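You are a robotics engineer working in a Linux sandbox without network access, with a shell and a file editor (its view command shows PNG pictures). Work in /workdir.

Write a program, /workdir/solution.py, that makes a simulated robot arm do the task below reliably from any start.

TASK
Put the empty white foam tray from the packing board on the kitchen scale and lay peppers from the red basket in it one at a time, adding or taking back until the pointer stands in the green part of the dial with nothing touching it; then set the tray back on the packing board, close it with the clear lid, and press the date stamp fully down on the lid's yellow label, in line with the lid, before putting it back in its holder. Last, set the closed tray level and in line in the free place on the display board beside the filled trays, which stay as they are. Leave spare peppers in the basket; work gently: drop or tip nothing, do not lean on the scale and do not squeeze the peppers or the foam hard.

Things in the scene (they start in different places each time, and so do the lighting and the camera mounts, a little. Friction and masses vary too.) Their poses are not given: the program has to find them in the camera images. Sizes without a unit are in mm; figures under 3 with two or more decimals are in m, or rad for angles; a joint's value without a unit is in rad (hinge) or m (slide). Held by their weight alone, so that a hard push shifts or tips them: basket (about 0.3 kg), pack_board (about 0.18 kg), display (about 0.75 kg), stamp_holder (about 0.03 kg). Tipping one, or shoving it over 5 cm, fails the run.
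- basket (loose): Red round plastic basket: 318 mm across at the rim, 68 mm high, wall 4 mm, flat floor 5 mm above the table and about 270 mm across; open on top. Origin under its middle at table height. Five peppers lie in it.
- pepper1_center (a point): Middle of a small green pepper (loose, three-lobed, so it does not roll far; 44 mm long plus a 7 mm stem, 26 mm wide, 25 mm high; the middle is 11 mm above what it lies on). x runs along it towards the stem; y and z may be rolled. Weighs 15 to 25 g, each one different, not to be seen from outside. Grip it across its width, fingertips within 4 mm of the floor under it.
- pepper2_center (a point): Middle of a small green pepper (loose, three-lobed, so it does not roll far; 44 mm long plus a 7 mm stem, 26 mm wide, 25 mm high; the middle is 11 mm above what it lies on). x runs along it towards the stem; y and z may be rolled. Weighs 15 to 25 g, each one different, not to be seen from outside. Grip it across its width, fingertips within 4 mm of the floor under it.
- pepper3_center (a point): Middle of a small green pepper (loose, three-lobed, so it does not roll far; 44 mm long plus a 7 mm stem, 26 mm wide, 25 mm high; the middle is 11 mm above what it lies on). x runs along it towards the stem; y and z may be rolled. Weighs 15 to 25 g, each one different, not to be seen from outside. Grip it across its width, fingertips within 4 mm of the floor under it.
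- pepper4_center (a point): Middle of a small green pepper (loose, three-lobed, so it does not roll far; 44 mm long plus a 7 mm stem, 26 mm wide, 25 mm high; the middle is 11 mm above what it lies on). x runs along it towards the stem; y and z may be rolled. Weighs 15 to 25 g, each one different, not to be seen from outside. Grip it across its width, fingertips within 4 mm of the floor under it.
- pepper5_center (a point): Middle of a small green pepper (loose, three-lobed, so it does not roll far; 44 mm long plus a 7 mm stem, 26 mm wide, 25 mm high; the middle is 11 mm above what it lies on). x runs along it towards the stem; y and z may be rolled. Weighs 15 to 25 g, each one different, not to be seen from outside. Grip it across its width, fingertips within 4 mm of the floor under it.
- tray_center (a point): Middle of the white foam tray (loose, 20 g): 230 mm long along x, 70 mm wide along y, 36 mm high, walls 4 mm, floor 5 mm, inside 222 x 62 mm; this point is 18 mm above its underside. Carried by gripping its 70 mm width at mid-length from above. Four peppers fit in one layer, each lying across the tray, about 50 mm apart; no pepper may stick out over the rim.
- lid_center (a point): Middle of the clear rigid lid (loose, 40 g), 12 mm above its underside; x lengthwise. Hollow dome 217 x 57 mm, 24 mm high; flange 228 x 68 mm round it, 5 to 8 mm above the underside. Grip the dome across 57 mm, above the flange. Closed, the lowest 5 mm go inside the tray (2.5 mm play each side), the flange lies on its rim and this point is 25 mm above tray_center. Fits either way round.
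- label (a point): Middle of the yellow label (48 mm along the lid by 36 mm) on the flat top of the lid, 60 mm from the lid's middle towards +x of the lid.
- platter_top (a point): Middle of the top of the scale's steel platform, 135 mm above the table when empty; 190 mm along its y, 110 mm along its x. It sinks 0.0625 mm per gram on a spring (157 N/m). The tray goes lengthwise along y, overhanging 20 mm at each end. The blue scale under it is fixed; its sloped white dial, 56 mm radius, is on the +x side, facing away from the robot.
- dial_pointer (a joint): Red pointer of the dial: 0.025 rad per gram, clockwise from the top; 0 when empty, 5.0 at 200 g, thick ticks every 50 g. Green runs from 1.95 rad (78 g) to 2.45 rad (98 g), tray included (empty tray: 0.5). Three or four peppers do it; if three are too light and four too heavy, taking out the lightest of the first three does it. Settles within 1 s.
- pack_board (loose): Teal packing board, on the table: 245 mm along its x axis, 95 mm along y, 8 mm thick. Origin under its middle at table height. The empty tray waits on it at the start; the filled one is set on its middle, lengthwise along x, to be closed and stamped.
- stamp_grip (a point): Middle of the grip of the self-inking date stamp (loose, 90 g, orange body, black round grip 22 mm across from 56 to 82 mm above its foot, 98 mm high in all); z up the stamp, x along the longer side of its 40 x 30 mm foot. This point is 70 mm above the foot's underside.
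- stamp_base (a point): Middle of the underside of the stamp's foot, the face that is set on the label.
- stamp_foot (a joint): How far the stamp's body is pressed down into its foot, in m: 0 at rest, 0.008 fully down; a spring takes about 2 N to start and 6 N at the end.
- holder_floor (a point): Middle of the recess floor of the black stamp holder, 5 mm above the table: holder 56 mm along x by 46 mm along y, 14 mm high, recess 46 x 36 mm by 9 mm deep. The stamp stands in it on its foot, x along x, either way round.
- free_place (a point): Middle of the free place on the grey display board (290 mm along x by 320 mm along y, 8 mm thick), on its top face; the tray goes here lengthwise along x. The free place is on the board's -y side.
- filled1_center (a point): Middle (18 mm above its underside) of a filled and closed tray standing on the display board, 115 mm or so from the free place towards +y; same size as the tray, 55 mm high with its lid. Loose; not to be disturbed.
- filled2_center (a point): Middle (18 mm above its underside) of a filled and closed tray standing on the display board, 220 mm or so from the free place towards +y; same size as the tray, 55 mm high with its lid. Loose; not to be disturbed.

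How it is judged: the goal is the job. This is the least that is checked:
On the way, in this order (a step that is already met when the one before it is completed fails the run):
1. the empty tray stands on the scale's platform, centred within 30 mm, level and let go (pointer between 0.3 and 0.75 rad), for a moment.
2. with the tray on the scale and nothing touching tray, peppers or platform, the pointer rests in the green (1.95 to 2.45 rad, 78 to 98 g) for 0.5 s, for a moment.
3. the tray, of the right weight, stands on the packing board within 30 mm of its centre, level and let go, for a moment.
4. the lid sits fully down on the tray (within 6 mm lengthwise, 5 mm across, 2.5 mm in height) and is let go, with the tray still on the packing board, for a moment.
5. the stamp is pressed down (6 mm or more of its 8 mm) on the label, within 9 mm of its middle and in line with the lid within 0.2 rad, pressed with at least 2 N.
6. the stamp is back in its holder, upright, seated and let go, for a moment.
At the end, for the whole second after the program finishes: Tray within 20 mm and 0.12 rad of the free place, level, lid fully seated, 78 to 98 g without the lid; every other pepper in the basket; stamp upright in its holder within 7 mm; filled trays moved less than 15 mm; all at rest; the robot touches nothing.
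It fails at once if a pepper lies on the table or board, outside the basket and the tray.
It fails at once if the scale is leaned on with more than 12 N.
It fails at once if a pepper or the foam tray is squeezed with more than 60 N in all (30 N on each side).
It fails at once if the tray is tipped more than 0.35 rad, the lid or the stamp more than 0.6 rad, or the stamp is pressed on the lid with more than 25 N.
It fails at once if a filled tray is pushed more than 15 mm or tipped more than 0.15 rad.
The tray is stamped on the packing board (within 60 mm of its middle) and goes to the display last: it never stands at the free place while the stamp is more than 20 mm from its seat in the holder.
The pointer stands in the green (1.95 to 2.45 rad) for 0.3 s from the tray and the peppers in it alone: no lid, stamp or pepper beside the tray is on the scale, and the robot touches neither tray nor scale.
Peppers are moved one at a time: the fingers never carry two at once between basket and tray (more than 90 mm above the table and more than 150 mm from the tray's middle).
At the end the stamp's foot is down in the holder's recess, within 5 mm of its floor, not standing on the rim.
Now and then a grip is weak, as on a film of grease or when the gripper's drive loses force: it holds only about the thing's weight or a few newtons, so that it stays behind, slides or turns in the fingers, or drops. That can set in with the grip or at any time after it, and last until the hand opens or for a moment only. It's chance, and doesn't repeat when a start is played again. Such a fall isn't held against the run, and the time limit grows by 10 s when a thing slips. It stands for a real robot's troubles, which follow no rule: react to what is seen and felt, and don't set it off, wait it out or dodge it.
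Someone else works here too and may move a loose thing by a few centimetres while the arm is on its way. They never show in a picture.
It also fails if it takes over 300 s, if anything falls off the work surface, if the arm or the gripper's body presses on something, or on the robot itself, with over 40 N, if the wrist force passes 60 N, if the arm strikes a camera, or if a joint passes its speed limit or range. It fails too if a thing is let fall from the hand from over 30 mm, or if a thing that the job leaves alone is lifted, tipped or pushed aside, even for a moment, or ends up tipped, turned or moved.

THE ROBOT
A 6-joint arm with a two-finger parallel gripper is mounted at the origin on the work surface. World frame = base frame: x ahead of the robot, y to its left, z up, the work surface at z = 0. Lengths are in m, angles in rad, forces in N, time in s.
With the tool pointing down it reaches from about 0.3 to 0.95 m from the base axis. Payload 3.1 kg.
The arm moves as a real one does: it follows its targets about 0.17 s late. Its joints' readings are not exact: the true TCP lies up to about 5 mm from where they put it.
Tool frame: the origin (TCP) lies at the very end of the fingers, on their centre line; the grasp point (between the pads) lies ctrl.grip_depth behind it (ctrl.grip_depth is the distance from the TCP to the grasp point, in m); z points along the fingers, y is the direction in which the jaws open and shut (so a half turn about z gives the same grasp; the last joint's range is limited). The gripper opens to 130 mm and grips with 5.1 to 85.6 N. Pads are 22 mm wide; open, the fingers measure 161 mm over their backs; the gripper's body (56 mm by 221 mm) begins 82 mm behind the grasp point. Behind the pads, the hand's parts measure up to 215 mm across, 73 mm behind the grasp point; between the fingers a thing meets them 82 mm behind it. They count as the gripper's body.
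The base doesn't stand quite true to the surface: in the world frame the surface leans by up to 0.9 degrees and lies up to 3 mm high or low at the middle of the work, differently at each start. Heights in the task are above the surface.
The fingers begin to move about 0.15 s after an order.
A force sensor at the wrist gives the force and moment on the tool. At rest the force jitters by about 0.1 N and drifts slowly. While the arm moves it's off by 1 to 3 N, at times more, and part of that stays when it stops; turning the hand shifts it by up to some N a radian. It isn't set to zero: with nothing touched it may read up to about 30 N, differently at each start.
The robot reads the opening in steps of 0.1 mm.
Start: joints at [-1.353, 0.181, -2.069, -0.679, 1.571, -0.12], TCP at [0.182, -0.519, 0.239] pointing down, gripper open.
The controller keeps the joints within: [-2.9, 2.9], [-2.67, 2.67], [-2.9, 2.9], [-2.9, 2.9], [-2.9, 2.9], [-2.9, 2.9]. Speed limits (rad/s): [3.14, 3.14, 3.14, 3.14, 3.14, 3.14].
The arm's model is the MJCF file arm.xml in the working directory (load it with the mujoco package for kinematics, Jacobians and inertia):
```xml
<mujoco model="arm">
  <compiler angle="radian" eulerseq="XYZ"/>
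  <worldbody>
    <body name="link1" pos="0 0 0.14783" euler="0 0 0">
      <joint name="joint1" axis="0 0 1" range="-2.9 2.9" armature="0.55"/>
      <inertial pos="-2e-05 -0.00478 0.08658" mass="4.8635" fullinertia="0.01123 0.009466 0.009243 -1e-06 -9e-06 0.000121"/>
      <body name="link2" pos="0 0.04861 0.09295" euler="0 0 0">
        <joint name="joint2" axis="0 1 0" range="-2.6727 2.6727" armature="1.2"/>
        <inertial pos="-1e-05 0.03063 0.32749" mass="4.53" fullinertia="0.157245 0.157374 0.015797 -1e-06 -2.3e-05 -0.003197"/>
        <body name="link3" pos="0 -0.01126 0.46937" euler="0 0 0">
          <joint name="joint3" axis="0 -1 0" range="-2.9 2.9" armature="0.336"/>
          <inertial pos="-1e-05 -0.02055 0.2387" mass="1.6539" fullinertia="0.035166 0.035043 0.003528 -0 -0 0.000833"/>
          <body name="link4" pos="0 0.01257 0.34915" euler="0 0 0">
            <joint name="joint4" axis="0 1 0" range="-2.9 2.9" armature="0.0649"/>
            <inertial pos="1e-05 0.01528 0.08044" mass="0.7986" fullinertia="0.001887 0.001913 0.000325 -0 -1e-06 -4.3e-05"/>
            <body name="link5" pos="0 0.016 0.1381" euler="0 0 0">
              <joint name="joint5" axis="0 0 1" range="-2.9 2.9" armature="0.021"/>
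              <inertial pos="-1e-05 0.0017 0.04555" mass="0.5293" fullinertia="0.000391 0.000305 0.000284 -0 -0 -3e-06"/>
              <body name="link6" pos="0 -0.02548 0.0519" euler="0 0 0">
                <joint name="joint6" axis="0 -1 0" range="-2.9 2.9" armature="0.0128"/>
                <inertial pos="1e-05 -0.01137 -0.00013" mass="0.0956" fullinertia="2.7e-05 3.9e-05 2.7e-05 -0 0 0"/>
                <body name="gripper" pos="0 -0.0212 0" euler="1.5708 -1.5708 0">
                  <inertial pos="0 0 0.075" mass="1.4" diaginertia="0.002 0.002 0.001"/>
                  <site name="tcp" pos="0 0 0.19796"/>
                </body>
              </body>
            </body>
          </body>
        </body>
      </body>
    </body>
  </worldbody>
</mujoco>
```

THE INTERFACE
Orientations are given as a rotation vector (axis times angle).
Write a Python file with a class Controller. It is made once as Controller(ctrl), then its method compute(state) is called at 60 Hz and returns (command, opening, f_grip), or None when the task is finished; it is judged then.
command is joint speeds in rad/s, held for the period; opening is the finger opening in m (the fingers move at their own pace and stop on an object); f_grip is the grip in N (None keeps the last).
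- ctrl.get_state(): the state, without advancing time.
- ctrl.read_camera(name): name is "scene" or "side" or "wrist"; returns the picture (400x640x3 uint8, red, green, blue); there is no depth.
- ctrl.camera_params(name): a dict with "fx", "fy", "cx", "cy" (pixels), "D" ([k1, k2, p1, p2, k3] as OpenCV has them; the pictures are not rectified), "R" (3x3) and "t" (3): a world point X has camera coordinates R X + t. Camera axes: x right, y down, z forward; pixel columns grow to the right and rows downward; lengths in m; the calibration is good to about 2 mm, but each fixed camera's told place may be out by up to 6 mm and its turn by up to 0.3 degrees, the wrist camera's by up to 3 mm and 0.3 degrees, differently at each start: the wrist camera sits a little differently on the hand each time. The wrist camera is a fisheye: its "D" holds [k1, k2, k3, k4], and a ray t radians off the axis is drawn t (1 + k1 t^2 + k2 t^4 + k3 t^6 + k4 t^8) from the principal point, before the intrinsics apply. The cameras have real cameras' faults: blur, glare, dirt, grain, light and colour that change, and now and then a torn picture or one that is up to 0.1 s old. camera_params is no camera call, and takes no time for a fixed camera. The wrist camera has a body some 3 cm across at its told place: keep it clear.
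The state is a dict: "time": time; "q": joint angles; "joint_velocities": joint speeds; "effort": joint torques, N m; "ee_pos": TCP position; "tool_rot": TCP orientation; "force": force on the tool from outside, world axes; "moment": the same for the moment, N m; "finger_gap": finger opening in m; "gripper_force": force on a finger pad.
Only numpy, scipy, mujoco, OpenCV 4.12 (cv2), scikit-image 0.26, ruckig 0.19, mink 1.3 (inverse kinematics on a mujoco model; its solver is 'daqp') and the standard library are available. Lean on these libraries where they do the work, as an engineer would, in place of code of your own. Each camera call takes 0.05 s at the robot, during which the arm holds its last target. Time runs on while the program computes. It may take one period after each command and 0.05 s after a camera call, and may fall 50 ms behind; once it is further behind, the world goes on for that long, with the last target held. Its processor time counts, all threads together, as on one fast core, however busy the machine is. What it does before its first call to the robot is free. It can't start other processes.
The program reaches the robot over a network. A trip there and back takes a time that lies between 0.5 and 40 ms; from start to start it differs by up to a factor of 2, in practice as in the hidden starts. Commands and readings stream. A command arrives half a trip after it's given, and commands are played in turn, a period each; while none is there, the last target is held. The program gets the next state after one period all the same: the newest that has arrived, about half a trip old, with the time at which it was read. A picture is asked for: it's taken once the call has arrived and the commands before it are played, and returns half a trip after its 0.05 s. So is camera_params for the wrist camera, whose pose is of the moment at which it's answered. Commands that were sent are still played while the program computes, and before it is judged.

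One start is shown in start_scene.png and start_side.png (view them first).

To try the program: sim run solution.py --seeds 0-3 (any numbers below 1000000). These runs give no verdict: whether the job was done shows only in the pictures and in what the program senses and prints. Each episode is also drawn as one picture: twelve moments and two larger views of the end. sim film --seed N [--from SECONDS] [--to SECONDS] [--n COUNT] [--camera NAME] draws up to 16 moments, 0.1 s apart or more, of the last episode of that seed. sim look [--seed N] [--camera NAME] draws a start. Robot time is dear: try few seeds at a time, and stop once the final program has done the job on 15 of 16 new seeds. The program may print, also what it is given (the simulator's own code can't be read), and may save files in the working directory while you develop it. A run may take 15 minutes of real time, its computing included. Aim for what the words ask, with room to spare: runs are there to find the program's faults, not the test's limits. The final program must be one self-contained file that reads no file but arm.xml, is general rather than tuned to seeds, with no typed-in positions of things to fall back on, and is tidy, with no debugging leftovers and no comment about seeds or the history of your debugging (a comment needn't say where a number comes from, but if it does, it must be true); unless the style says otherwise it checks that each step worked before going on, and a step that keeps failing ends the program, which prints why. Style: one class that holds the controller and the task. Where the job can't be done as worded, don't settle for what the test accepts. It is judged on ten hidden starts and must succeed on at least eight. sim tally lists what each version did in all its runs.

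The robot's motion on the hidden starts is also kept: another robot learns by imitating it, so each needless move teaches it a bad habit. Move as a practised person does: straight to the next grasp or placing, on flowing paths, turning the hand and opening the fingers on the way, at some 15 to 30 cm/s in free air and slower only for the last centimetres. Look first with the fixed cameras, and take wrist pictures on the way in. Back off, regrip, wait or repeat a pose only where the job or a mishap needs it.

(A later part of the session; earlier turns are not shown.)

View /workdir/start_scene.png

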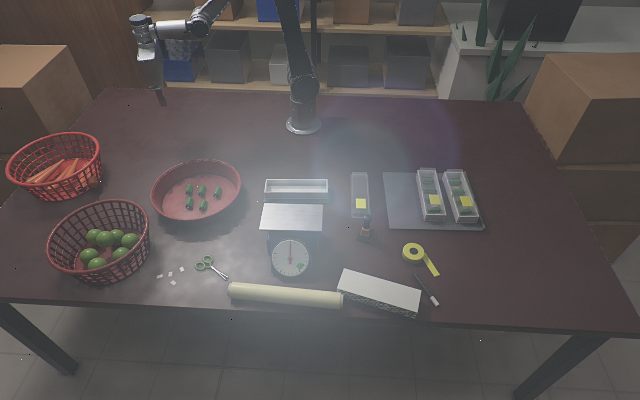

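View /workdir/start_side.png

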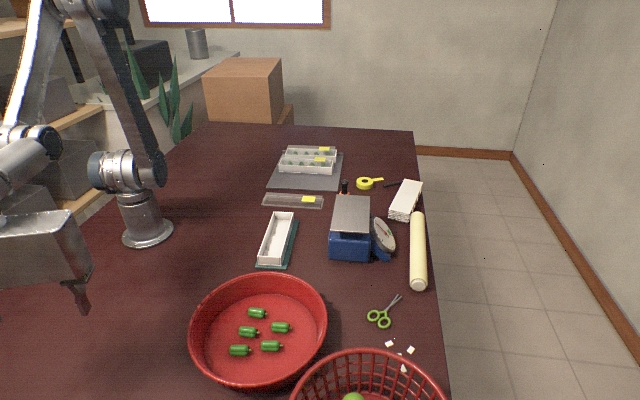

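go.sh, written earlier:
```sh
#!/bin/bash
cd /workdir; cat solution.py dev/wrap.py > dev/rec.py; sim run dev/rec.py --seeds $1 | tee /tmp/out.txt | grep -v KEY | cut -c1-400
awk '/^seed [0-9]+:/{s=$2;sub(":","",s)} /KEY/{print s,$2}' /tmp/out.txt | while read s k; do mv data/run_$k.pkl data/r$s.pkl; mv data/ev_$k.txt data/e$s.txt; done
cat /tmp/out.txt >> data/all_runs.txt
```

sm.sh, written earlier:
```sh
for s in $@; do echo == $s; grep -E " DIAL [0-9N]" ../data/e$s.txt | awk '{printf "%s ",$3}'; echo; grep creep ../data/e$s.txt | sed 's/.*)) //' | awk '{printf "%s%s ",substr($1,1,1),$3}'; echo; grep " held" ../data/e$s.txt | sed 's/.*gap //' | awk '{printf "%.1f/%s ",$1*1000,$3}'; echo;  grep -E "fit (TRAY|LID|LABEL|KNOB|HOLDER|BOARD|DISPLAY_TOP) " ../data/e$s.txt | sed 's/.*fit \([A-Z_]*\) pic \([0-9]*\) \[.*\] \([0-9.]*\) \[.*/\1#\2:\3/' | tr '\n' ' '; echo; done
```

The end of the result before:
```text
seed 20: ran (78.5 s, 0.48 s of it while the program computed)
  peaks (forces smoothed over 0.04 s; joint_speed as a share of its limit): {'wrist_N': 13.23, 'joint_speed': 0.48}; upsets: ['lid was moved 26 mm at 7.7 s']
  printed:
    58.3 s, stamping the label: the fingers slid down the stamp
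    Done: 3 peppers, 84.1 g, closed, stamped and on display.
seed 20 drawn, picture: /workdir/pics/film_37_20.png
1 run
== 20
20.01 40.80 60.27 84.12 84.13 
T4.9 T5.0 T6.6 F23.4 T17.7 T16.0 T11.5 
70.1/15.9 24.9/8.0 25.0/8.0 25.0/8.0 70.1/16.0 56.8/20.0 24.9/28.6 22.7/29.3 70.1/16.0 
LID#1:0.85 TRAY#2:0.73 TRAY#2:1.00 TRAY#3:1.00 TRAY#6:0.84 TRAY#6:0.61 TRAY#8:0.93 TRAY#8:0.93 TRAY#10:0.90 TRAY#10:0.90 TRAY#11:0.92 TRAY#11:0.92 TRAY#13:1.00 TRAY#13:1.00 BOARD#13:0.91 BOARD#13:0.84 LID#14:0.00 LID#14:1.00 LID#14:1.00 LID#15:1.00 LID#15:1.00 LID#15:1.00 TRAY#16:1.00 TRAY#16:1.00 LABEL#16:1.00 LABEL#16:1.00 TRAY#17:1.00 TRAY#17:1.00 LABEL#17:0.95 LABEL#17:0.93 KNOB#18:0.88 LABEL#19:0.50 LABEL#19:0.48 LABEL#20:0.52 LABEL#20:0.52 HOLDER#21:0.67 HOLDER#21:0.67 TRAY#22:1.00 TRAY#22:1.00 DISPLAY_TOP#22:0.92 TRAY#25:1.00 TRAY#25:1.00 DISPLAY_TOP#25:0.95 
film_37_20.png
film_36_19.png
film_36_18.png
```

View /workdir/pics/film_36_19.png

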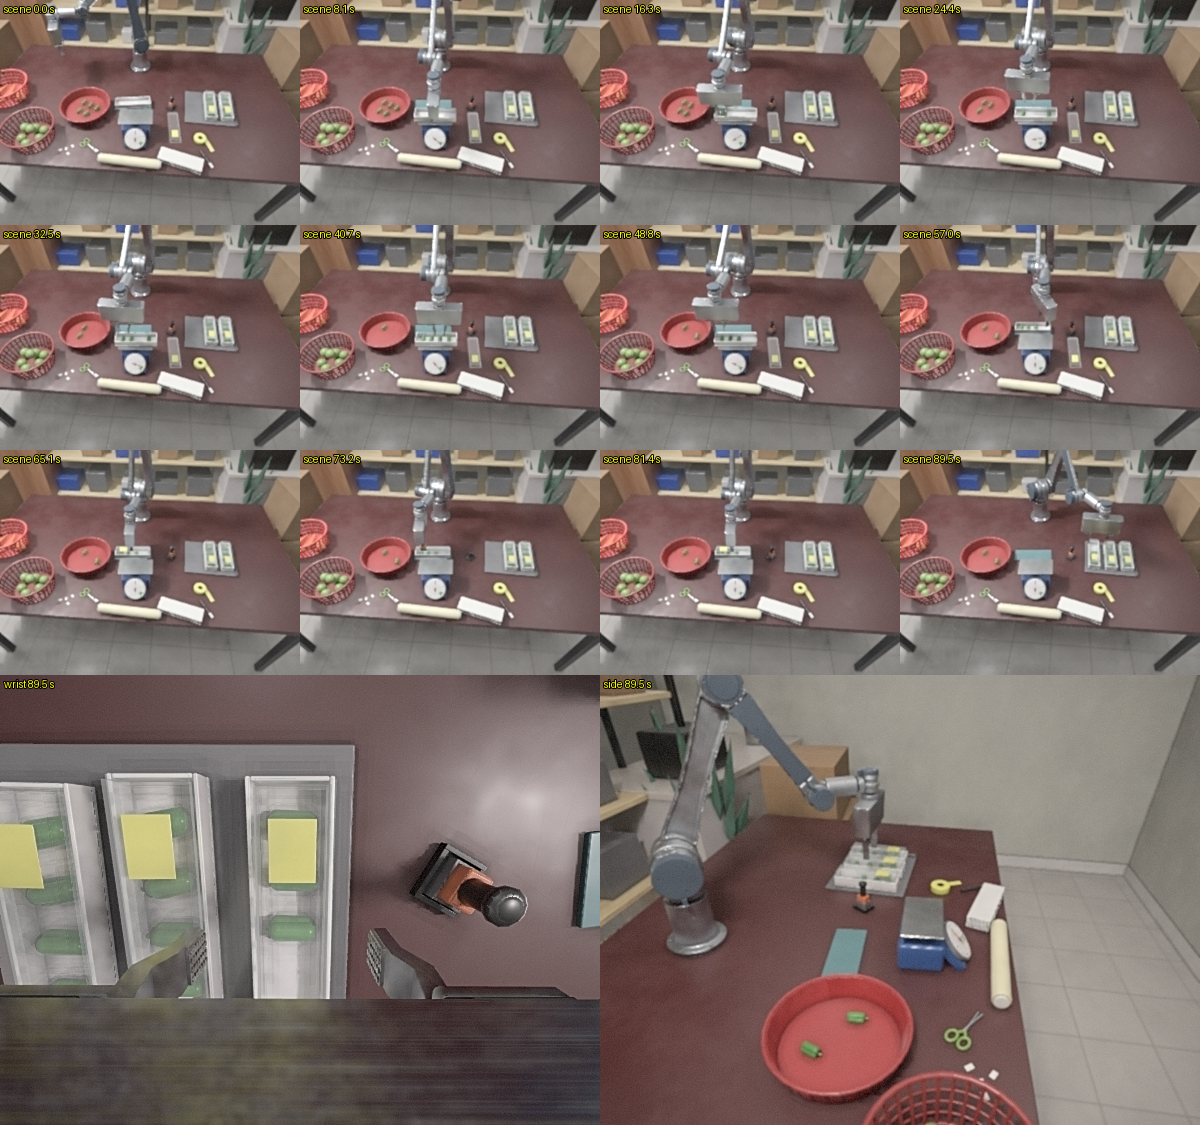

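```bash
cd /workdir; grep -niE "seed|debug|todo|open\(" solution.py; sim run solution.py --seeds 21-24
```

```text
seed 21: ran (81.3 s, 0.32 s of it while the program computed)
  peaks (forces smoothed over 0.04 s; joint_speed as a share of its limit): {'wrist_N': 11.36, 'joint_speed': 0.45}
  printed:
    Done: 4 peppers, 92.3 g, closed, stamped and on display.
seed 22: ran (73.53 s, 0.26 s of it while the program computed)
  peaks (forces smoothed over 0.04 s; joint_speed as a share of its limit): {'wrist_N': 17.13, 'joint_speed': 0.53}
  printed:
    Done: 3 peppers, 82.5 g, closed, stamped and on display.
seed 23: ran (81.73 s, 0.5 s of it while the program computed)
  peaks (forces smoothed over 0.04 s; joint_speed as a share of its limit): {'wrist_N': 14.89, 'joint_speed': 0.45}; upsets: ['lid was moved 27 mm at 3.6 s']
  printed:
    Done: 4 peppers, 91.8 g, closed, stamped and on display.
seed 24: ran (79.19 s, 0.47 s of it while the program computed)
  peaks (forces smoothed over 0.04 s; joint_speed as a share of its limit): {'wrist_N': 17.5, 'joint_speed': 0.51}; upsets: ['lid was moved 35 mm at 4.4 s']
  printed:
    58.7 s, stamping the label: the fingers slid down the stamp
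    66.5 s, putting the stamp back: the stamp came down on the holder's rim
    69.5 s, putting the stamp back: the stamp came down on the holder's rim
    72.0 s, putting the stamp back: the stamp came down on the holder's rim
    75.1 s, putting the stamp back: the stamp came down on the holder's rim
    77.6 s, putting the stamp back: the stamp came down on the holder's rim
    Stopped: putting the stamp back failed 5 times.
seed 21 drawn, picture: /workdir/pics/film_41_21.png
seed 22 drawn, picture: /workdir/pics/film_41_22.png
seed 23 drawn, picture: /workdir/pics/film_41_23.png
seed 24 drawn, picture: /workdir/pics/film_41_24.png
4 run
```

```bash
cd /workdir; sim film --seed 24 --from 52 --to 70 --n 16 --camera wrist
```

View /workdir/pics/film_41_24.png

```text
picture: /workdir/pics/part_2_24.png
```

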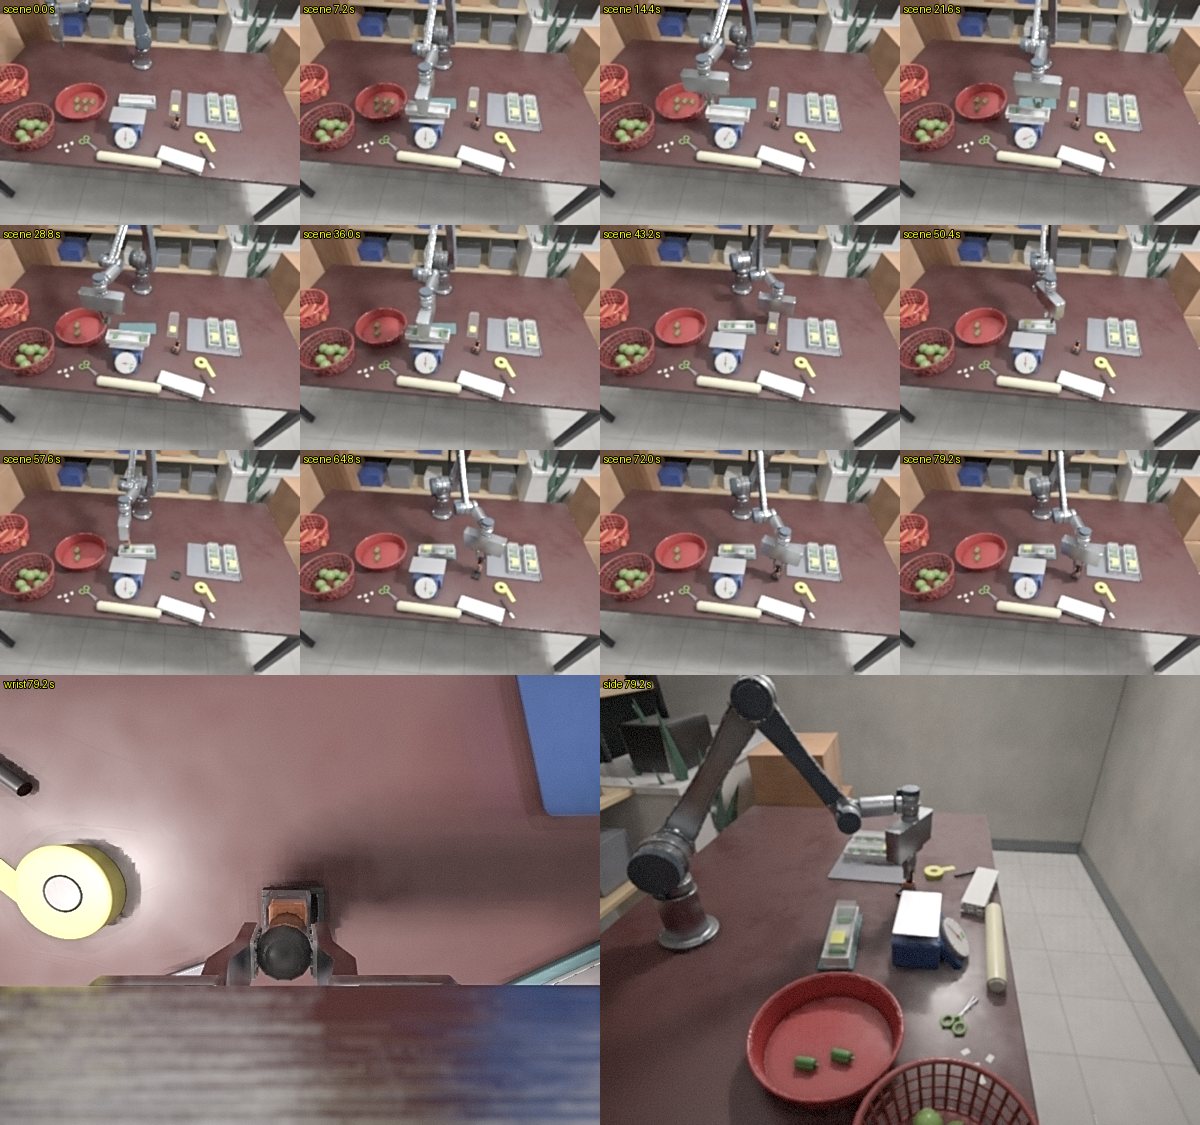

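View /workdir/pics/part_2_24.png

```bash
cd /workdir; sim film --seed 24 --from 64.8 --to 78 --n 16 --camera wrist;  sim film --seed 24 --from 53.5 --to 66.4 --n 4 --camera wrist
```

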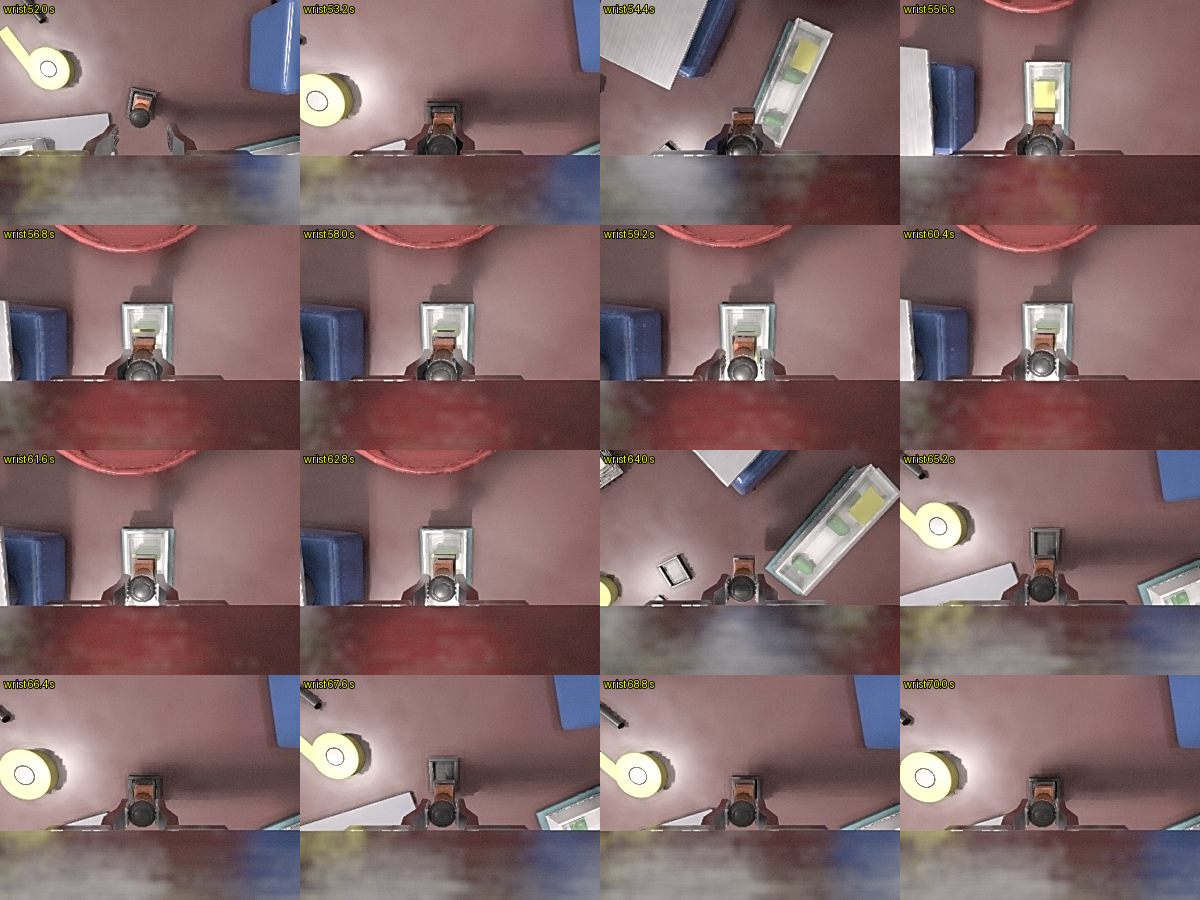

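```text
picture: /workdir/pics/part_3_24.png
picture: /workdir/pics/part_4_24.png
```

View /workdir/pics/part_3_24.png

```bash
cd /workdir; sim film --seed 24 --from 53.2 --to 62.2 --n 16 --camera wrist; python -c "
import cv2,numpy as np
out=[]
for f in ('pics/part_5_24.png','pics/part_3_24.png'):
    im=cv2.imread(f);print(im.shape)
    out+=[cv2.resize(im[r*225+70:r*225+160,c*300+115:c*300+175],None,fx=3.5,fy=3.5,interpolation=cv2.INTER_CUBIC) for r in range(4) for c in range(4)]
o=np.vstack([np.hstack(out[i:i+8]) for i in range(0,32,8)])
cv2.imwrite('pics/a.png',np.clip(o*1.5,0,255).astype(np.uint8))"
```

View /workdir/pics/a.png

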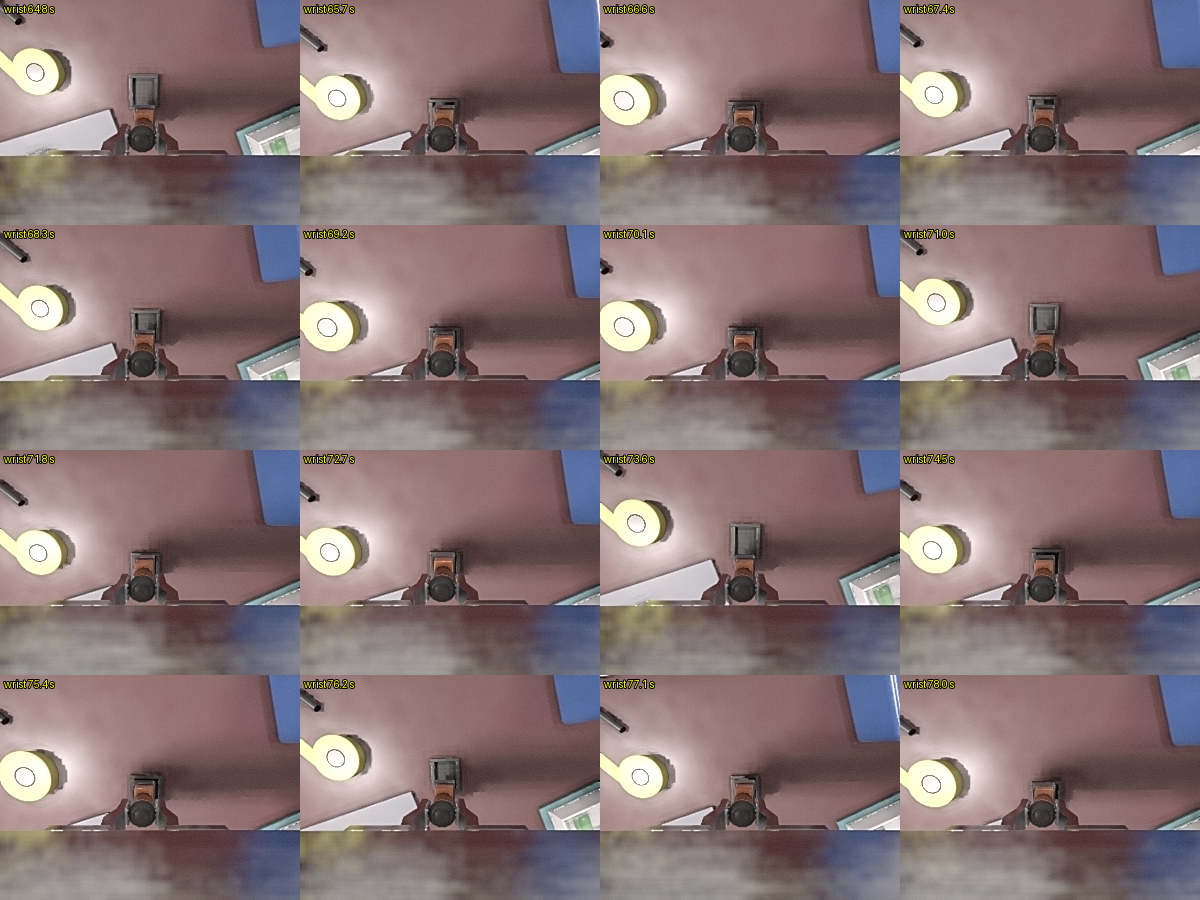

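```text
picture: /workdir/pics/part_5_24.png
(900, 1200, 3)
(900, 1200, 3)
```

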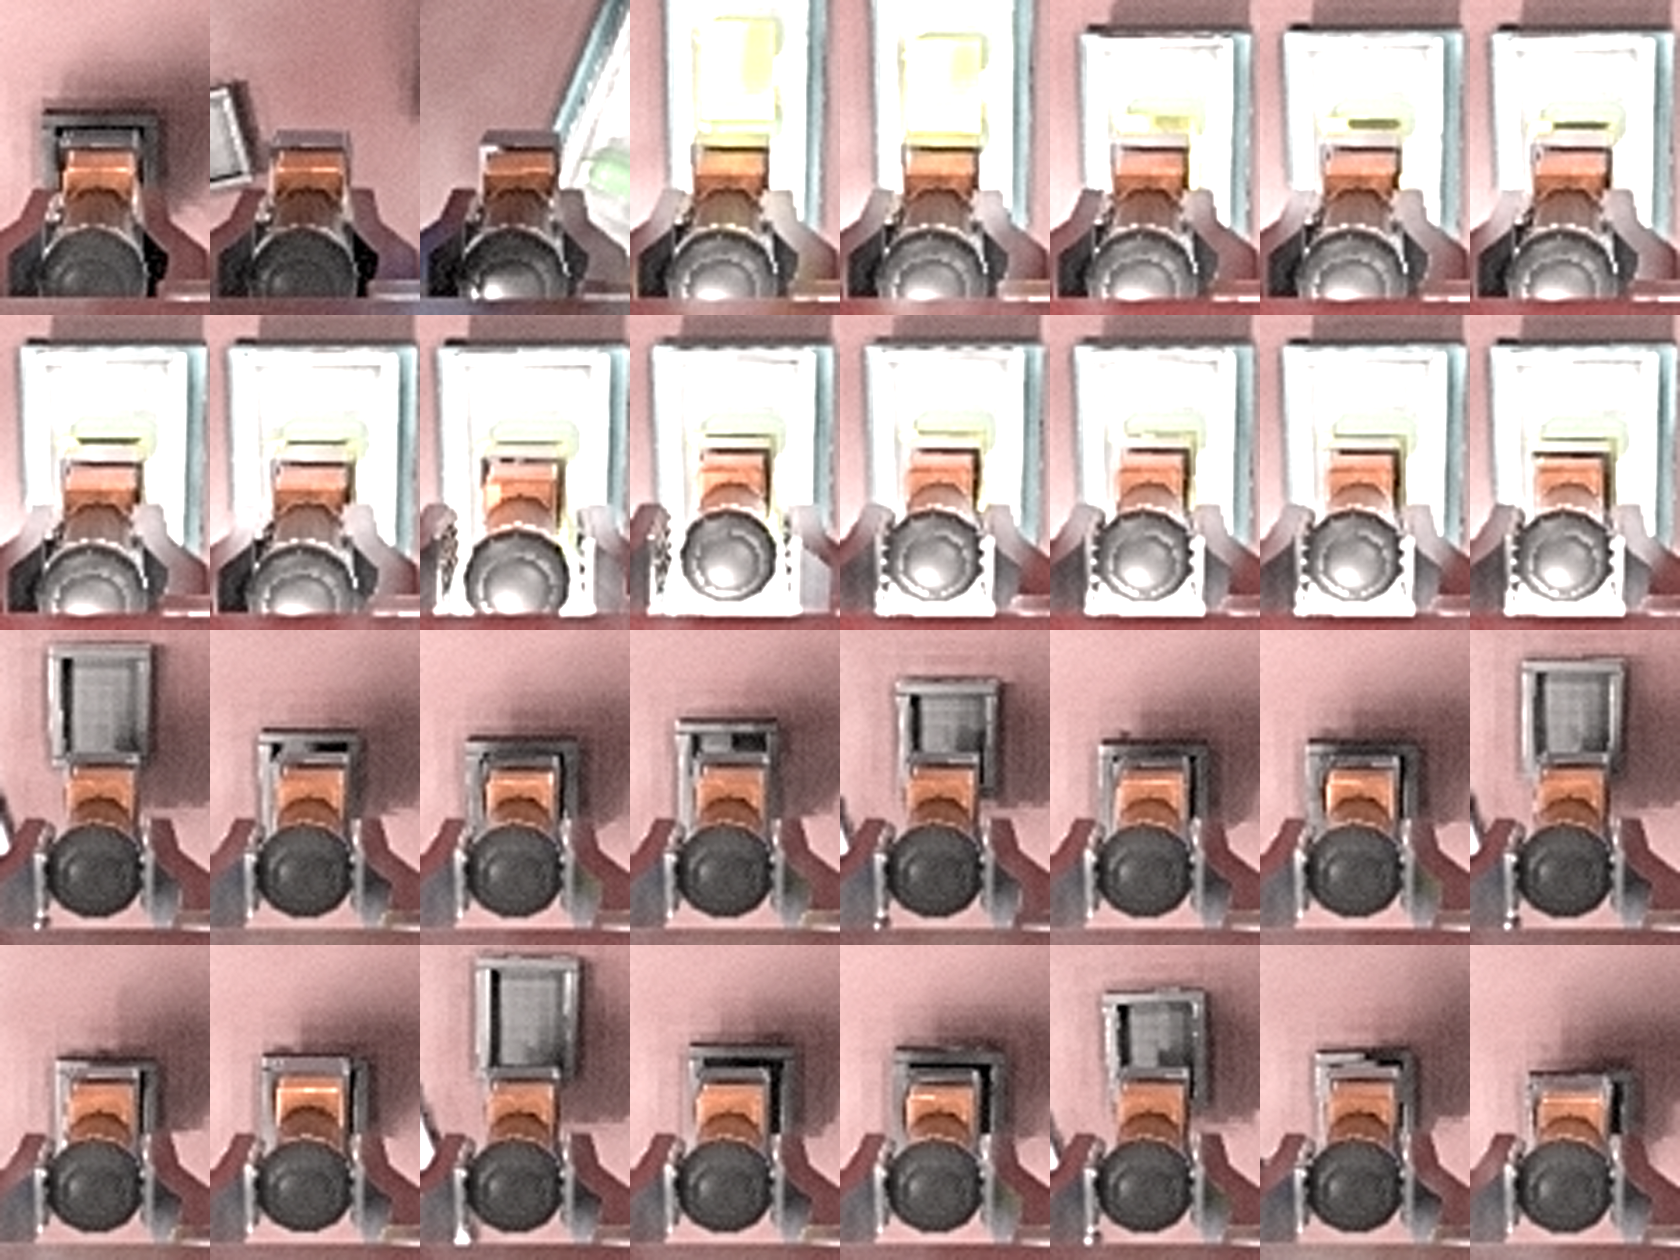

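```bash
cd /workdir/dev; ./go.sh 24; bash sm.sh 24; grep -vE "PEPPER|DIAL|BASKET|pepper" ../data/e24.txt | cut -c1-150
```

```text
seed 24: ran (81.22 s, 0.43 s of it while the program computed)
  peaks (forces smoothed over 0.04 s; joint_speed as a share of its limit): {'wrist_N': 12.49, 'joint_speed': 0.51}; upsets: ['lid was moved 35 mm at 4.4 s']
  printed:
    38.1 s, putting the tray on the packing board: the tray is not to be seen
    Done: 3 peppers, 87.6 g, closed, stamped and on display.
seed 24 drawn, picture: /workdir/pics/film_42_24.png
1 run
== 24
19.07 42.79 63.45 87.40 87.60 
T6.6 T-1.7 T2.8 T15.9 T12.5 T6.0 
70.1/15.9 25.2/8.0 25.0/8.0 25.0/8.0 70.8/15.8 56.8/20.0 21.6/28.6 70.8/15.7 
LID#1:0.71 TRAY#2:0.37 TRAY#2:1.00 TRAY#3:1.00 TRAY#7:0.83 TRAY#7:0.83 TRAY#9:0.86 TRAY#9:0.89 TRAY#11:0.91 TRAY#11:0.91 TRAY#12:0.96 TRAY#12:0.68 TRAY#14:0.33 TRAY#14:0.66 TRAY#15:0.46 TRAY#15:0.84 TRAY#16:0.63 TRAY#16:0.66 TRAY#17:0.57 TRAY#17:0.57 TRAY#18:0.66 TRAY#18:0.66 TRAY#19:0.62 TRAY#19:0.99 TRAY#20:0.30 TRAY#20:0.74 TRAY#21:0.41 TRAY#21:0.79 TRAY#22:0.63 TRAY#22:0.59 TRAY#23:0.63 TRAY#23:0.68 TRAY#24:0.77 TRAY#24:0.80 BOARD#24:1.00 BOARD#24:1.00 TRAY#25:0.66 TRAY#25:0.71 TRAY#26:0.64 TRAY#26:0.71 LID#27:0.06 LID#27:0.61 LID#27:0.57 LID#28:0.57 LID#28:0.57 LID#28:0.59 TRAY#29:0.35 TRAY#29:0.33 TRAY#30:0.35 TRAY#30:0.33 LABEL#30:0.84 LABEL#30:0.84 TRAY#31:0.68 TRAY#31:0.68 TRAY#32:0.68 TRAY#32:0.64 LABEL#32:0.73 LABEL#32:0.73 KNOB#33:0.97 LABEL#34:0.82 LABEL#34:0.82 HOLDER#35:0.94 HOLDER#35:0.94 TRAY#36:0.70 TRAY#36:0.52 TRAY#37:0.73 TRAY#37:0.45 DISPLAY_TOP#37:0.81 TRAY#40:0.70 TRAY#40:0.76 TRAY#41:0.67 TRAY#41:0.73 DISPLAY_TOP#41:0.77 
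  0.03   search SCALE [0.55 0.   0.   0.  ] -> [ 0.676  -0.006   0.      0.0292] 1.30
  0.03   fit SCALE pic 1 [ 0.6713 -0.0024 -0.0053 -0.0126] 0.90 [55. 24.]
  0.03   search DISPLAY [0.55 0.   0.   0.  ] -> [ 0.466   0.504   0.     -0.0254] 1.13
  0.03   fit DISPLAY pic 1 [ 0.467   0.5097 -0.0034 -0.0391] 0.84 [58. 50.]
  0.03   search TRAY_ON_BOARD [0.55  0.    0.008 0.   ] -> [ 0.448   0.018   0.008  -1.5708] 1.47
  0.03   fit TRAY_ON_BOARD pic 1 [ 0.4494  0.0163  0.0024 -1.5306] 0.90 [21. 44.]
  0.03   search LID [0.55   0.2237 0.     0.    ] -> [ 0.425   0.2737  0.     -0.1016] 1.32
  0.03   fit LID pic 1 [ 0.4282  0.2702  0.0051 -0.0576] 0.71 [58. 84.]
  0.03   search STAMP_FROM_AFAR [0.55   0.2237 0.005  0.    ] -> [0.614  0.2717 0.005  0.    ] 2.70
  3.83   search TRAY [ 0.4494  0.0163  0.0024 -1.5306] -> [ 0.4569  0.0163  0.0024 -1.5306] 0.75
  3.83   fit TRAY pic 2 [ 0.4476  0.0152  0.0003 -1.5273] 0.37 [13.  4.]
  3.83   fit TRAY pic 2 [ 0.4551  0.0166  0.0082 -1.5253] 1.00 [14. 30.]
  3.83 GRASP tray [ 0.4551  0.0166  0.0082 -1.5253]
  5.31  held [-0.0004  0.     -0.011   0.    ] gap 0.0701 F 15.9 err [-0.5577 -0.3912 -1.0374 -0.1012] z 0.0082
  5.31   fit TRAY pic 3 [ 0.4566  0.0166  0.0056 -1.5223] 1.00 [ 0. 16.]
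  7.07   fit TRAY_IN_HAND pic 4 [ 0.6626 -0.0019  0.1595 -1.5739] 0.72 [ 0. 13.]
  7.73 RELEASE tray [-0.0004  0.     -0.011   0.    ] err [ 0.4101 -0.0942  4.0661  0.204 ]
  8.03  at [ 0.6718 -0.0025  0.1319 -1.5832]
 13.35  creep (2.0, np.float64(-0.010316926149543234)) True went 6.6 err [-0.0989 -0.029  -0.7101  0.3752]
 13.93  held [ 0.0003 -0.     -0.0027 -0.    ] gap 0.0252 F 8.0 err [-0.3045  0.3076 -0.3499  0.0715] z 0.0030
 16.02   search TRAY [ 0.6718 -0.0025  0.1341 -1.5832] -> [ 0.6743  0.0025  0.1341 -1.5832] 0.66
 16.02   fit TRAY pic 7 [ 0.6743  0.0005  0.1377 -1.5824] 0.83 [19. 26.]
 16.02   fit TRAY pic 7 [ 0.6743  0.0005  0.1377 -1.5824] 0.83 [19. 26.]
 17.12  at [ 0.6744 -0.0722  0.1428 -0.0104]
 20.61  held [-0.0001 -0.     -0.0014  0.    ] gap 0.0250 F 8.0 err [ 0.076   0.4721 -0.5683 -1.5631] z 0.0030
 23.23   search TRAY [ 0.6743  0.0005  0.1364 -1.5824] -> [ 0.6768  0.003   0.1364 -1.5824] 0.69
 23.23   fit TRAY pic 9 [ 0.675   0.0013  0.133  -1.5815] 0.86 [19. 30.]
 23.23   fit TRAY pic 9 [ 0.675   0.0013  0.133  -1.5817] 0.89 [20. 31.]
 24.37  at [ 0.6767  0.0748  0.1385 -0.0094]
 28.63  held [ 0.     -0.     -0.0014  0.    ] gap 0.0250 F 8.0 err [ 0.1044  0.4788 -0.639  -2.4526] z 0.0030
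 30.88   search TRAY [ 0.675   0.0013  0.1317 -1.5817] -> [ 0.675   0.0038  0.1317 -1.5817] 0.66
 30.88   fit TRAY pic 11 [ 0.6748  0.0029  0.1337 -1.5755] 0.91 [27. 22.]
 30.88   fit TRAY pic 11 [ 0.6748  0.0029  0.1337 -1.5755] 0.91 [27. 22.]
 31.99  at [ 0.6755 -0.0212  0.1393 -0.0039]
 32.91   search TRAY [ 0.6748  0.0029  0.1325 -1.5755] -> [ 0.6773  0.0029  0.1325 -1.5755] 0.64
 32.91   fit TRAY pic 12 [ 0.6744  0.0026  0.132  -1.5759] 0.96 [27. 25.]
 32.91   fit TRAY pic 12 [ 0.6772  0.0026  0.1321 -1.5697] 0.68 [26. 17.]
 35.08   search TRAY [ 0.6744  0.0026  0.132  -1.5759] -> [ 0.6619  0.0501  0.132  -1.5759] 0.58
 35.08   fit TRAY pic 14 [ 0.6727  0.0026  0.1323 -1.5842] 0.33 [ 0. 15.]
 35.08   fit TRAY pic 14 [ 0.6616  0.0515  0.1313 -1.5755] 0.66 [ 5. 20.]
 35.16   search TRAY [ 0.6744  0.0026  0.132  -1.5759] -> [ 0.6619  0.0501  0.132  -1.5759] 0.63
 35.16   fit TRAY pic 15 [ 0.6724  0.0026  0.1305 -1.5806] 0.46 [ 0. 21.]
 35.16   fit TRAY pic 15 [ 0.6619  0.0517  0.1304 -1.5778] 0.84 [ 8. 24.]
 36.07   search TRAY [ 0.6619  0.0517  0.1304 -1.5778] -> [ 0.6619  0.0567  0.1304 -1.5778] 0.57
 36.07   fit TRAY pic 16 [ 0.6608  0.0517  0.134  -1.5779] 0.63 [ 7. 22.]
 36.07   fit TRAY pic 16 [ 0.6609  0.0564  0.1341 -1.5793] 0.66 [ 4. 25.]
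 36.15   search TRAY [ 0.6619  0.0517  0.1304 -1.5778] -> [ 0.6594  0.0442  0.1304 -1.5778] 0.51
 36.15   fit TRAY pic 17 [ 0.6606  0.0515  0.1341 -1.5797] 0.57 [ 6. 20.]
 36.15   fit TRAY pic 17 [ 0.6606  0.0445  0.134  -1.5803] 0.57 [ 7. 19.]
 37.14   search TRAY [ 0.6619  0.0517  0.1304 -1.5778] -> [ 0.6619  0.0542  0.1304 -1.5778] 0.53
 37.14   fit TRAY pic 18 [ 0.6603  0.0533  0.1393 -1.5771] 0.66 [ 6. 23.]
 37.14   fit TRAY pic 18 [ 0.6603  0.0533  0.1393 -1.5772] 0.66 [ 6. 23.]
 38.13   search TRAY [ 0.6619  0.0517  0.1304 -1.5778] -> [ 0.6719  0.0017  0.1304 -1.5778] 0.77
 38.13   fit TRAY pic 19 [ 0.6629  0.056   0.1419 -1.5794] 0.62 [ 8. 28.]
 38.13   fit TRAY pic 19 [ 0.6726 -0.0007  0.1329 -1.5776] 0.99 [28. 43.]
 39.70   search TRAY [ 0.6744  0.0026  0.132  -1.5759] -> [ 0.6619  0.0501  0.132  -1.5759] 0.57
 39.70   fit TRAY pic 20 [ 0.6723  0.0026  0.1324 -1.5799] 0.30 [ 0. 14.]
 39.70   fit TRAY pic 20 [ 0.6618  0.0514  0.132  -1.5769] 0.74 [ 6. 22.]
 39.77   search TRAY [ 0.6744  0.0026  0.132  -1.5759] -> [ 0.6619  0.0501  0.132  -1.5759] 0.61
 39.77   fit TRAY pic 21 [ 0.6724  0.0026  0.1316 -1.5807] 0.41 [ 0. 19.]
 39.77   fit TRAY pic 21 [ 0.6618  0.0516  0.1312 -1.5769] 0.79 [ 8. 22.]
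 40.68   search TRAY [ 0.6618  0.0516  0.1312 -1.5769] -> [ 0.6618  0.0566  0.1312 -1.5769] 0.58
 40.68   fit TRAY pic 22 [ 0.6607  0.0513  0.1329 -1.5783] 0.63 [ 6. 23.]
 40.68   fit TRAY pic 22 [ 0.6609  0.0563  0.1339 -1.5792] 0.59 [ 5. 21.]
 40.77   search TRAY [ 0.6618  0.0516  0.1312 -1.5769] -> [ 0.6618  0.0566  0.1312 -1.5769] 0.57
 40.77   fit TRAY pic 23 [ 0.6607  0.0515  0.1338 -1.5779] 0.63 [ 6. 23.]
 40.77   fit TRAY pic 23 [ 0.6608  0.0563  0.1338 -1.5788] 0.68 [ 7. 23.]
 41.76   search TRAY [ 0.6618  0.0516  0.1312 -1.5769] -> [ 0.6618  0.0541  0.1312 -1.5769] 0.60
 41.76   fit TRAY pic 24 [ 0.6605  0.0535  0.1385 -1.5782] 0.77 [ 7. 27.]
 41.76   fit TRAY pic 24 [ 0.6605  0.0535  0.1385 -1.5781] 0.80 [ 8. 27.]
 41.76   search BOARD [ 0.4494  0.0163  0.0002 -1.5306] -> [ 0.4569  0.0163  0.0002 -1.4806] 1.18
 41.76   fit BOARD pic 24 [ 0.4587  0.0184 -0.0002 -1.4693] 1.00 [11. 26.]
 41.76   fit BOARD pic 24 [ 0.4586  0.0185 -0.0003 -1.4692] 1.00 [11. 26.]
 41.76 GRASP tray [ 0.6605  0.0535  0.1385 -1.5781]
 43.63  held [ 0.0008 -0.     -0.0126 -0.    ] gap 0.0708 F 15.8 err [0.3174 0.7528 0.6126 1.6069] z 0.1385
 45.93  creep (2.5, np.float64(0.008362759233587171)) True went -1.7 err [ 1.4263 -0.7978  1.2574 -0.9049]
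 45.93 RELEASE tray [ 0.0008 -0.     -0.0126 -0.    ] err [ 1.4263 -0.7978  1.2574 -0.9049]
 46.23  at [ 0.4599  0.0176  0.0135 -1.4726]
 47.43   search TRAY [ 0.4599  0.0176  0.0078 -1.4726] -> [ 0.4624  0.0176  0.0078 -1.4226] 0.70
 47.43   fit TRAY pic 25 [ 0.461   0.018   0.0096 -1.4182] 0.66 [ 4. 25.]
 47.43   fit TRAY pic 25 [ 0.4609  0.0182  0.0095 -1.418 ] 0.71 [ 6. 26.]
 47.52   search TRAY [ 0.4599  0.0176  0.0078 -1.4726] -> [ 0.4624  0.0176  0.0078 -1.4226] 0.69
 47.52   fit TRAY pic 26 [ 0.461   0.0177  0.0095 -1.4177] 0.64 [ 4. 25.]
 47.52   fit TRAY pic 26 [ 0.4609  0.018   0.0093 -1.4176] 0.71 [ 7. 25.]
 49.33   search LID [ 0.4282  0.2702  0.0027 -0.0576] -> [ 0.3982  0.2602  0.0027 -0.0576] 1.24
 49.33   fit LID pic 27 [ 0.4283  0.2719  0.0027 -0.05  ] 0.06 [0. 5.]
 49.33   fit LID pic 27 [ 0.3969  0.2595  0.0048 -0.0483] 0.61 [19. 30.]
 49.33   fit FLANGE pic 27 [ 0.397   0.2595  0.0037 -0.0482] 1.00 [ 8. 28.]
 49.33   fit LID pic 27 [ 0.3969  0.2595  0.0037 -0.0485] 0.57 [16. 30.]
 50.17   search LID [ 0.3969  0.2595  0.0037 -0.0485] -> [ 0.3969  0.2595  0.0037 -0.0485] 1.23
 50.17   fit LID pic 28 [ 0.3968  0.2597  0.0045 -0.0488] 0.57 [11. 38.]
 50.17   fit LID pic 28 [ 0.3968  0.2597  0.0045 -0.0488] 0.57 [11. 38.]
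 50.17   fit FLANGE pic 28 [ 0.397   0.2598  0.0038 -0.0479] 1.00 [ 8. 34.]
 50.17   fit LID pic 28 [ 0.3969  0.2597  0.0038 -0.0488] 0.59 [13. 38.]
 50.17 GRASP lid [ 0.3969  0.2597  0.0038 -0.0488]
 51.60  held [-0.0008  0.     -0.0128  0.    ] gap 0.0568 F 20.0 err [ 0.7872 -0.6838  0.8313 -1.0426] z 0.0038
 53.50   search TRAY [ 0.4599  0.0176  0.0078 -1.4726] -> [ 0.4449  0.0426  0.0078 -1.4726] 0.43
 53.50   fit TRAY pic 29 [ 0.4545  0.0173  0.0077 -1.456 ] 0.35 [6. 3.]
 53.50   fit TRAY pic 29 [ 0.4461  0.0427  0.0078 -1.4249] 0.33 [0. 3.]
 53.58   search TRAY [ 0.4599  0.0176  0.0078 -1.4726] -> [ 0.4449  0.0451  0.0078 -1.4726] 0.42
 53.58   fit TRAY pic 30 [ 0.4542  0.0172  0.0077 -1.4538] 0.35 [6. 3.]
 53.58   fit TRAY pic 30 [ 0.4457  0.0452  0.0078 -1.4575] 0.33 [0. 3.]
 53.58   search LABEL [ 0.4591  0.0189  0.1843 -1.4732] -> [ 0.4616  0.0189  0.1843 -1.4732] 1.40
 53.58   fit LABEL pic 30 [ 0.4597  0.0191  0.1825 -1.4719] 0.84 [13. 24.]
 53.58   fit LABEL pic 30 [ 0.4598  0.0191  0.1826 -1.4724] 0.84 [13. 24.]
 55.38  creep (3.5, np.float64(0.03958148633484765)) True went 2.8 err [ 1.57   -0.7802 -0.1916  1.1859]
 55.38 RELEASE lid [-0.001   0.0007 -0.0128  0.    ] err [ 1.57   -0.7802 -0.1916  1.1859]
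 55.68  at [ 0.4605  0.0169  0.0452 -1.4714]
 56.72   search TRAY [ 0.4599  0.0176  0.0078 -1.4726] -> [ 0.4624  0.0176  0.0078 -1.4726] 0.60
 56.72   fit TRAY pic 31 [ 0.4616  0.0179  0.0164 -1.4699] 0.68 [12. 18.]
 56.72   fit TRAY pic 31 [ 0.4616  0.0179  0.0167 -1.4696] 0.68 [12. 18.]
 56.79   search TRAY [ 0.4599  0.0176  0.0078 -1.4726] -> [ 0.4624  0.0176  0.0078 -1.4226] 0.72
 56.79   fit TRAY pic 32 [ 0.4615  0.0177  0.0129 -1.4702] 0.68 [12. 18.]
 56.79   fit TRAY pic 32 [ 0.4612  0.018   0.0127 -1.4271] 0.64 [ 6. 22.]
 56.79   search LABEL [ 0.4599  0.0176  0.0388 -1.4726] -> [ 0.4649  0.0151  0.0388 -1.5226] 1.00
 56.79   fit LABEL pic 32 [ 0.4608  0.0171  0.0388 -1.4685] 0.73 [10. 22.]
 56.79   fit LABEL pic 32 [ 0.4611  0.0171  0.0388 -1.4738] 0.73 [10. 22.]
 58.76   search KNOB [0.614  0.2717 0.0088 0.    ] -> [0.6155 0.2792 0.0088 0.    ] 0.90
 58.76   fit KNOB pic 33 [0.6165 0.2799 0.0088 0.0076] 0.97 [15. 16.]
 58.76   search STAMP [0.6165 0.2799 0.0058 0.    ] -> [ 0.6189  0.2823  0.0058 -0.3345] 0.54
 58.76   search STAMP [0.6165 0.2799 0.0088 0.    ] -> [ 0.6189  0.2823  0.0088 -0.3345] 0.56
 58.76   search STAMP [0.6165 0.2799 0.0118 0.    ] -> [ 0.6189  0.2823  0.0118 -0.3345] 0.55
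 58.76   fit STAMP pic 33 [ 0.6189  0.2822  0.0079 -0.3459] 0.56 [32. 34.]
 58.76 GRASP stamp [ 0.6165  0.2799  0.0088 -0.3459]
 60.25  held [-0.0004  0.     -0.0536  0.    ] gap 0.0216 F 28.6 err [ 0.3547 -0.1592 -0.3573 -2.0417] z 0.0088
 62.40   search LABEL [ 0.4608  0.0171  0.0388 -1.4685] -> [ 0.4608  0.0146  0.0388 -1.4685] 1.42
 62.40   fit LABEL pic 34 [ 0.4608  0.0165  0.0388 -1.4692] 0.82 [ 6. 22.]
 62.40   fit LABEL pic 34 [ 0.4609  0.0165  0.0388 -1.47  ] 0.82 [ 6. 22.]
 65.22  creep (8.5, np.float64(0.10048741931426729)) True went 15.9 err [ 0.2266 -0.0548 -0.6146 -0.5346]
 67.81   search HOLDER [ 0.6165  0.2799  0.0088 -0.3479] -> [ 0.619   0.2812  0.0088 -0.3479] 0.73
 67.81   fit HOLDER pic 35 [ 0.6187  0.2808  0.0088 -0.3435] 0.94 [14. 37.]
 67.81   fit HOLDER pic 35 [ 0.6187  0.2808  0.0088 -0.3437] 0.94 [14. 37.]
 70.41  creep (2.5, np.float64(0.05042255375773144)) True went 12.5 err [ 0.55   -0.2779 -0.3716 -0.4941]
 70.41 RELEASE stamp [-0.0004  0.     -0.0536  0.    ] err [ 0.55   -0.2779 -0.3716 -0.4941]
 70.71  at [ 0.6169  0.2798  0.0077 -0.3483]
 73.04   search TRAY [ 0.4599  0.0176  0.0078 -1.4726] -> [ 0.4599  0.0176  0.0078 -1.4226] 0.66
 73.04   fit TRAY pic 36 [ 0.4581  0.0179  0.0072 -1.472 ] 0.70 [11. 21.]
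 73.04   fit TRAY pic 36 [ 0.4603  0.0189  0.0179 -1.4308] 0.52 [ 7. 16.]
 73.12   search TRAY [ 0.4599  0.0176  0.0078 -1.4726] -> [ 0.4599  0.0176  0.0078 -1.4226] 0.69
 73.12   fit TRAY pic 37 [ 0.4597  0.0198  0.0221 -1.4722] 0.73 [11. 21.]
 73.12   fit TRAY pic 37 [ 0.4602  0.0187  0.0161 -1.426 ] 0.45 [ 5. 15.]
 73.12   fit DISPLAY_TOP pic 37 [ 0.4713  0.5134  0.0038 -0.035 ] 0.81 [22. 13.]
 73.12 GRASP tray [ 0.4599  0.0176  0.0078 -1.4726]
 74.64  held [ 0.0002  0.     -0.0122 -0.    ] gap 0.0708 F 15.7 err [-0.0187  0.153   0.1695  1.7401] z 0.0078
 74.64   search DISPLAY [ 0.4713  0.5134  0.0038 -0.035 ] -> [ 0.4688  0.4934  0.0038 -0.035 ] 0.84
 74.64   fit DISPLAY pic 39 [ 0.4668  0.5098 -0.0023 -0.0452] 0.79 [51. 50.]
 74.64   fit DISPLAY pic 39 [ 0.4667  0.5097 -0.0023 -0.0451] 0.79 [52. 49.]
 78.29  creep (2.5, np.float64(0.011947573519331619)) True went 6.0 err [ 0.2431  0.223  -0.6863 -0.5496]
 78.29 RELEASE tray [ 0.0002  0.     -0.0122 -0.    ] err [ 0.2431  0.223  -0.6863 -0.5496]
 78.59  at [ 0.4677  0.4086  0.0132 -0.0365]
 79.78   search TRAY [ 0.4677  0.4086  0.0118 -0.0365] -> [0.4677 0.4111 0.0118 0.0135] 0.64
 79.78   fit TRAY pic 40 [ 0.4679  0.408   0.0138 -0.0416] 0.70 [10. 22.]
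 79.78   fit TRAY pic 40 [0.468  0.4094 0.0148 0.0192] 0.76 [ 7. 27.]
 79.85   search TRAY [ 0.4677  0.4086  0.0118 -0.0365] -> [0.4677 0.4111 0.0118 0.0135] 0.65
 79.85   fit TRAY pic 41 [ 0.4678  0.4081  0.0137 -0.0419] 0.67 [ 9. 22.]
 79.85   fit TRAY pic 41 [0.4682 0.4095 0.0147 0.0188] 0.73 [ 6. 27.]
 79.85   fit DISPLAY_TOP pic 41 [ 0.4727  0.5133  0.0037 -0.0394] 0.77 [21. 23.]
```

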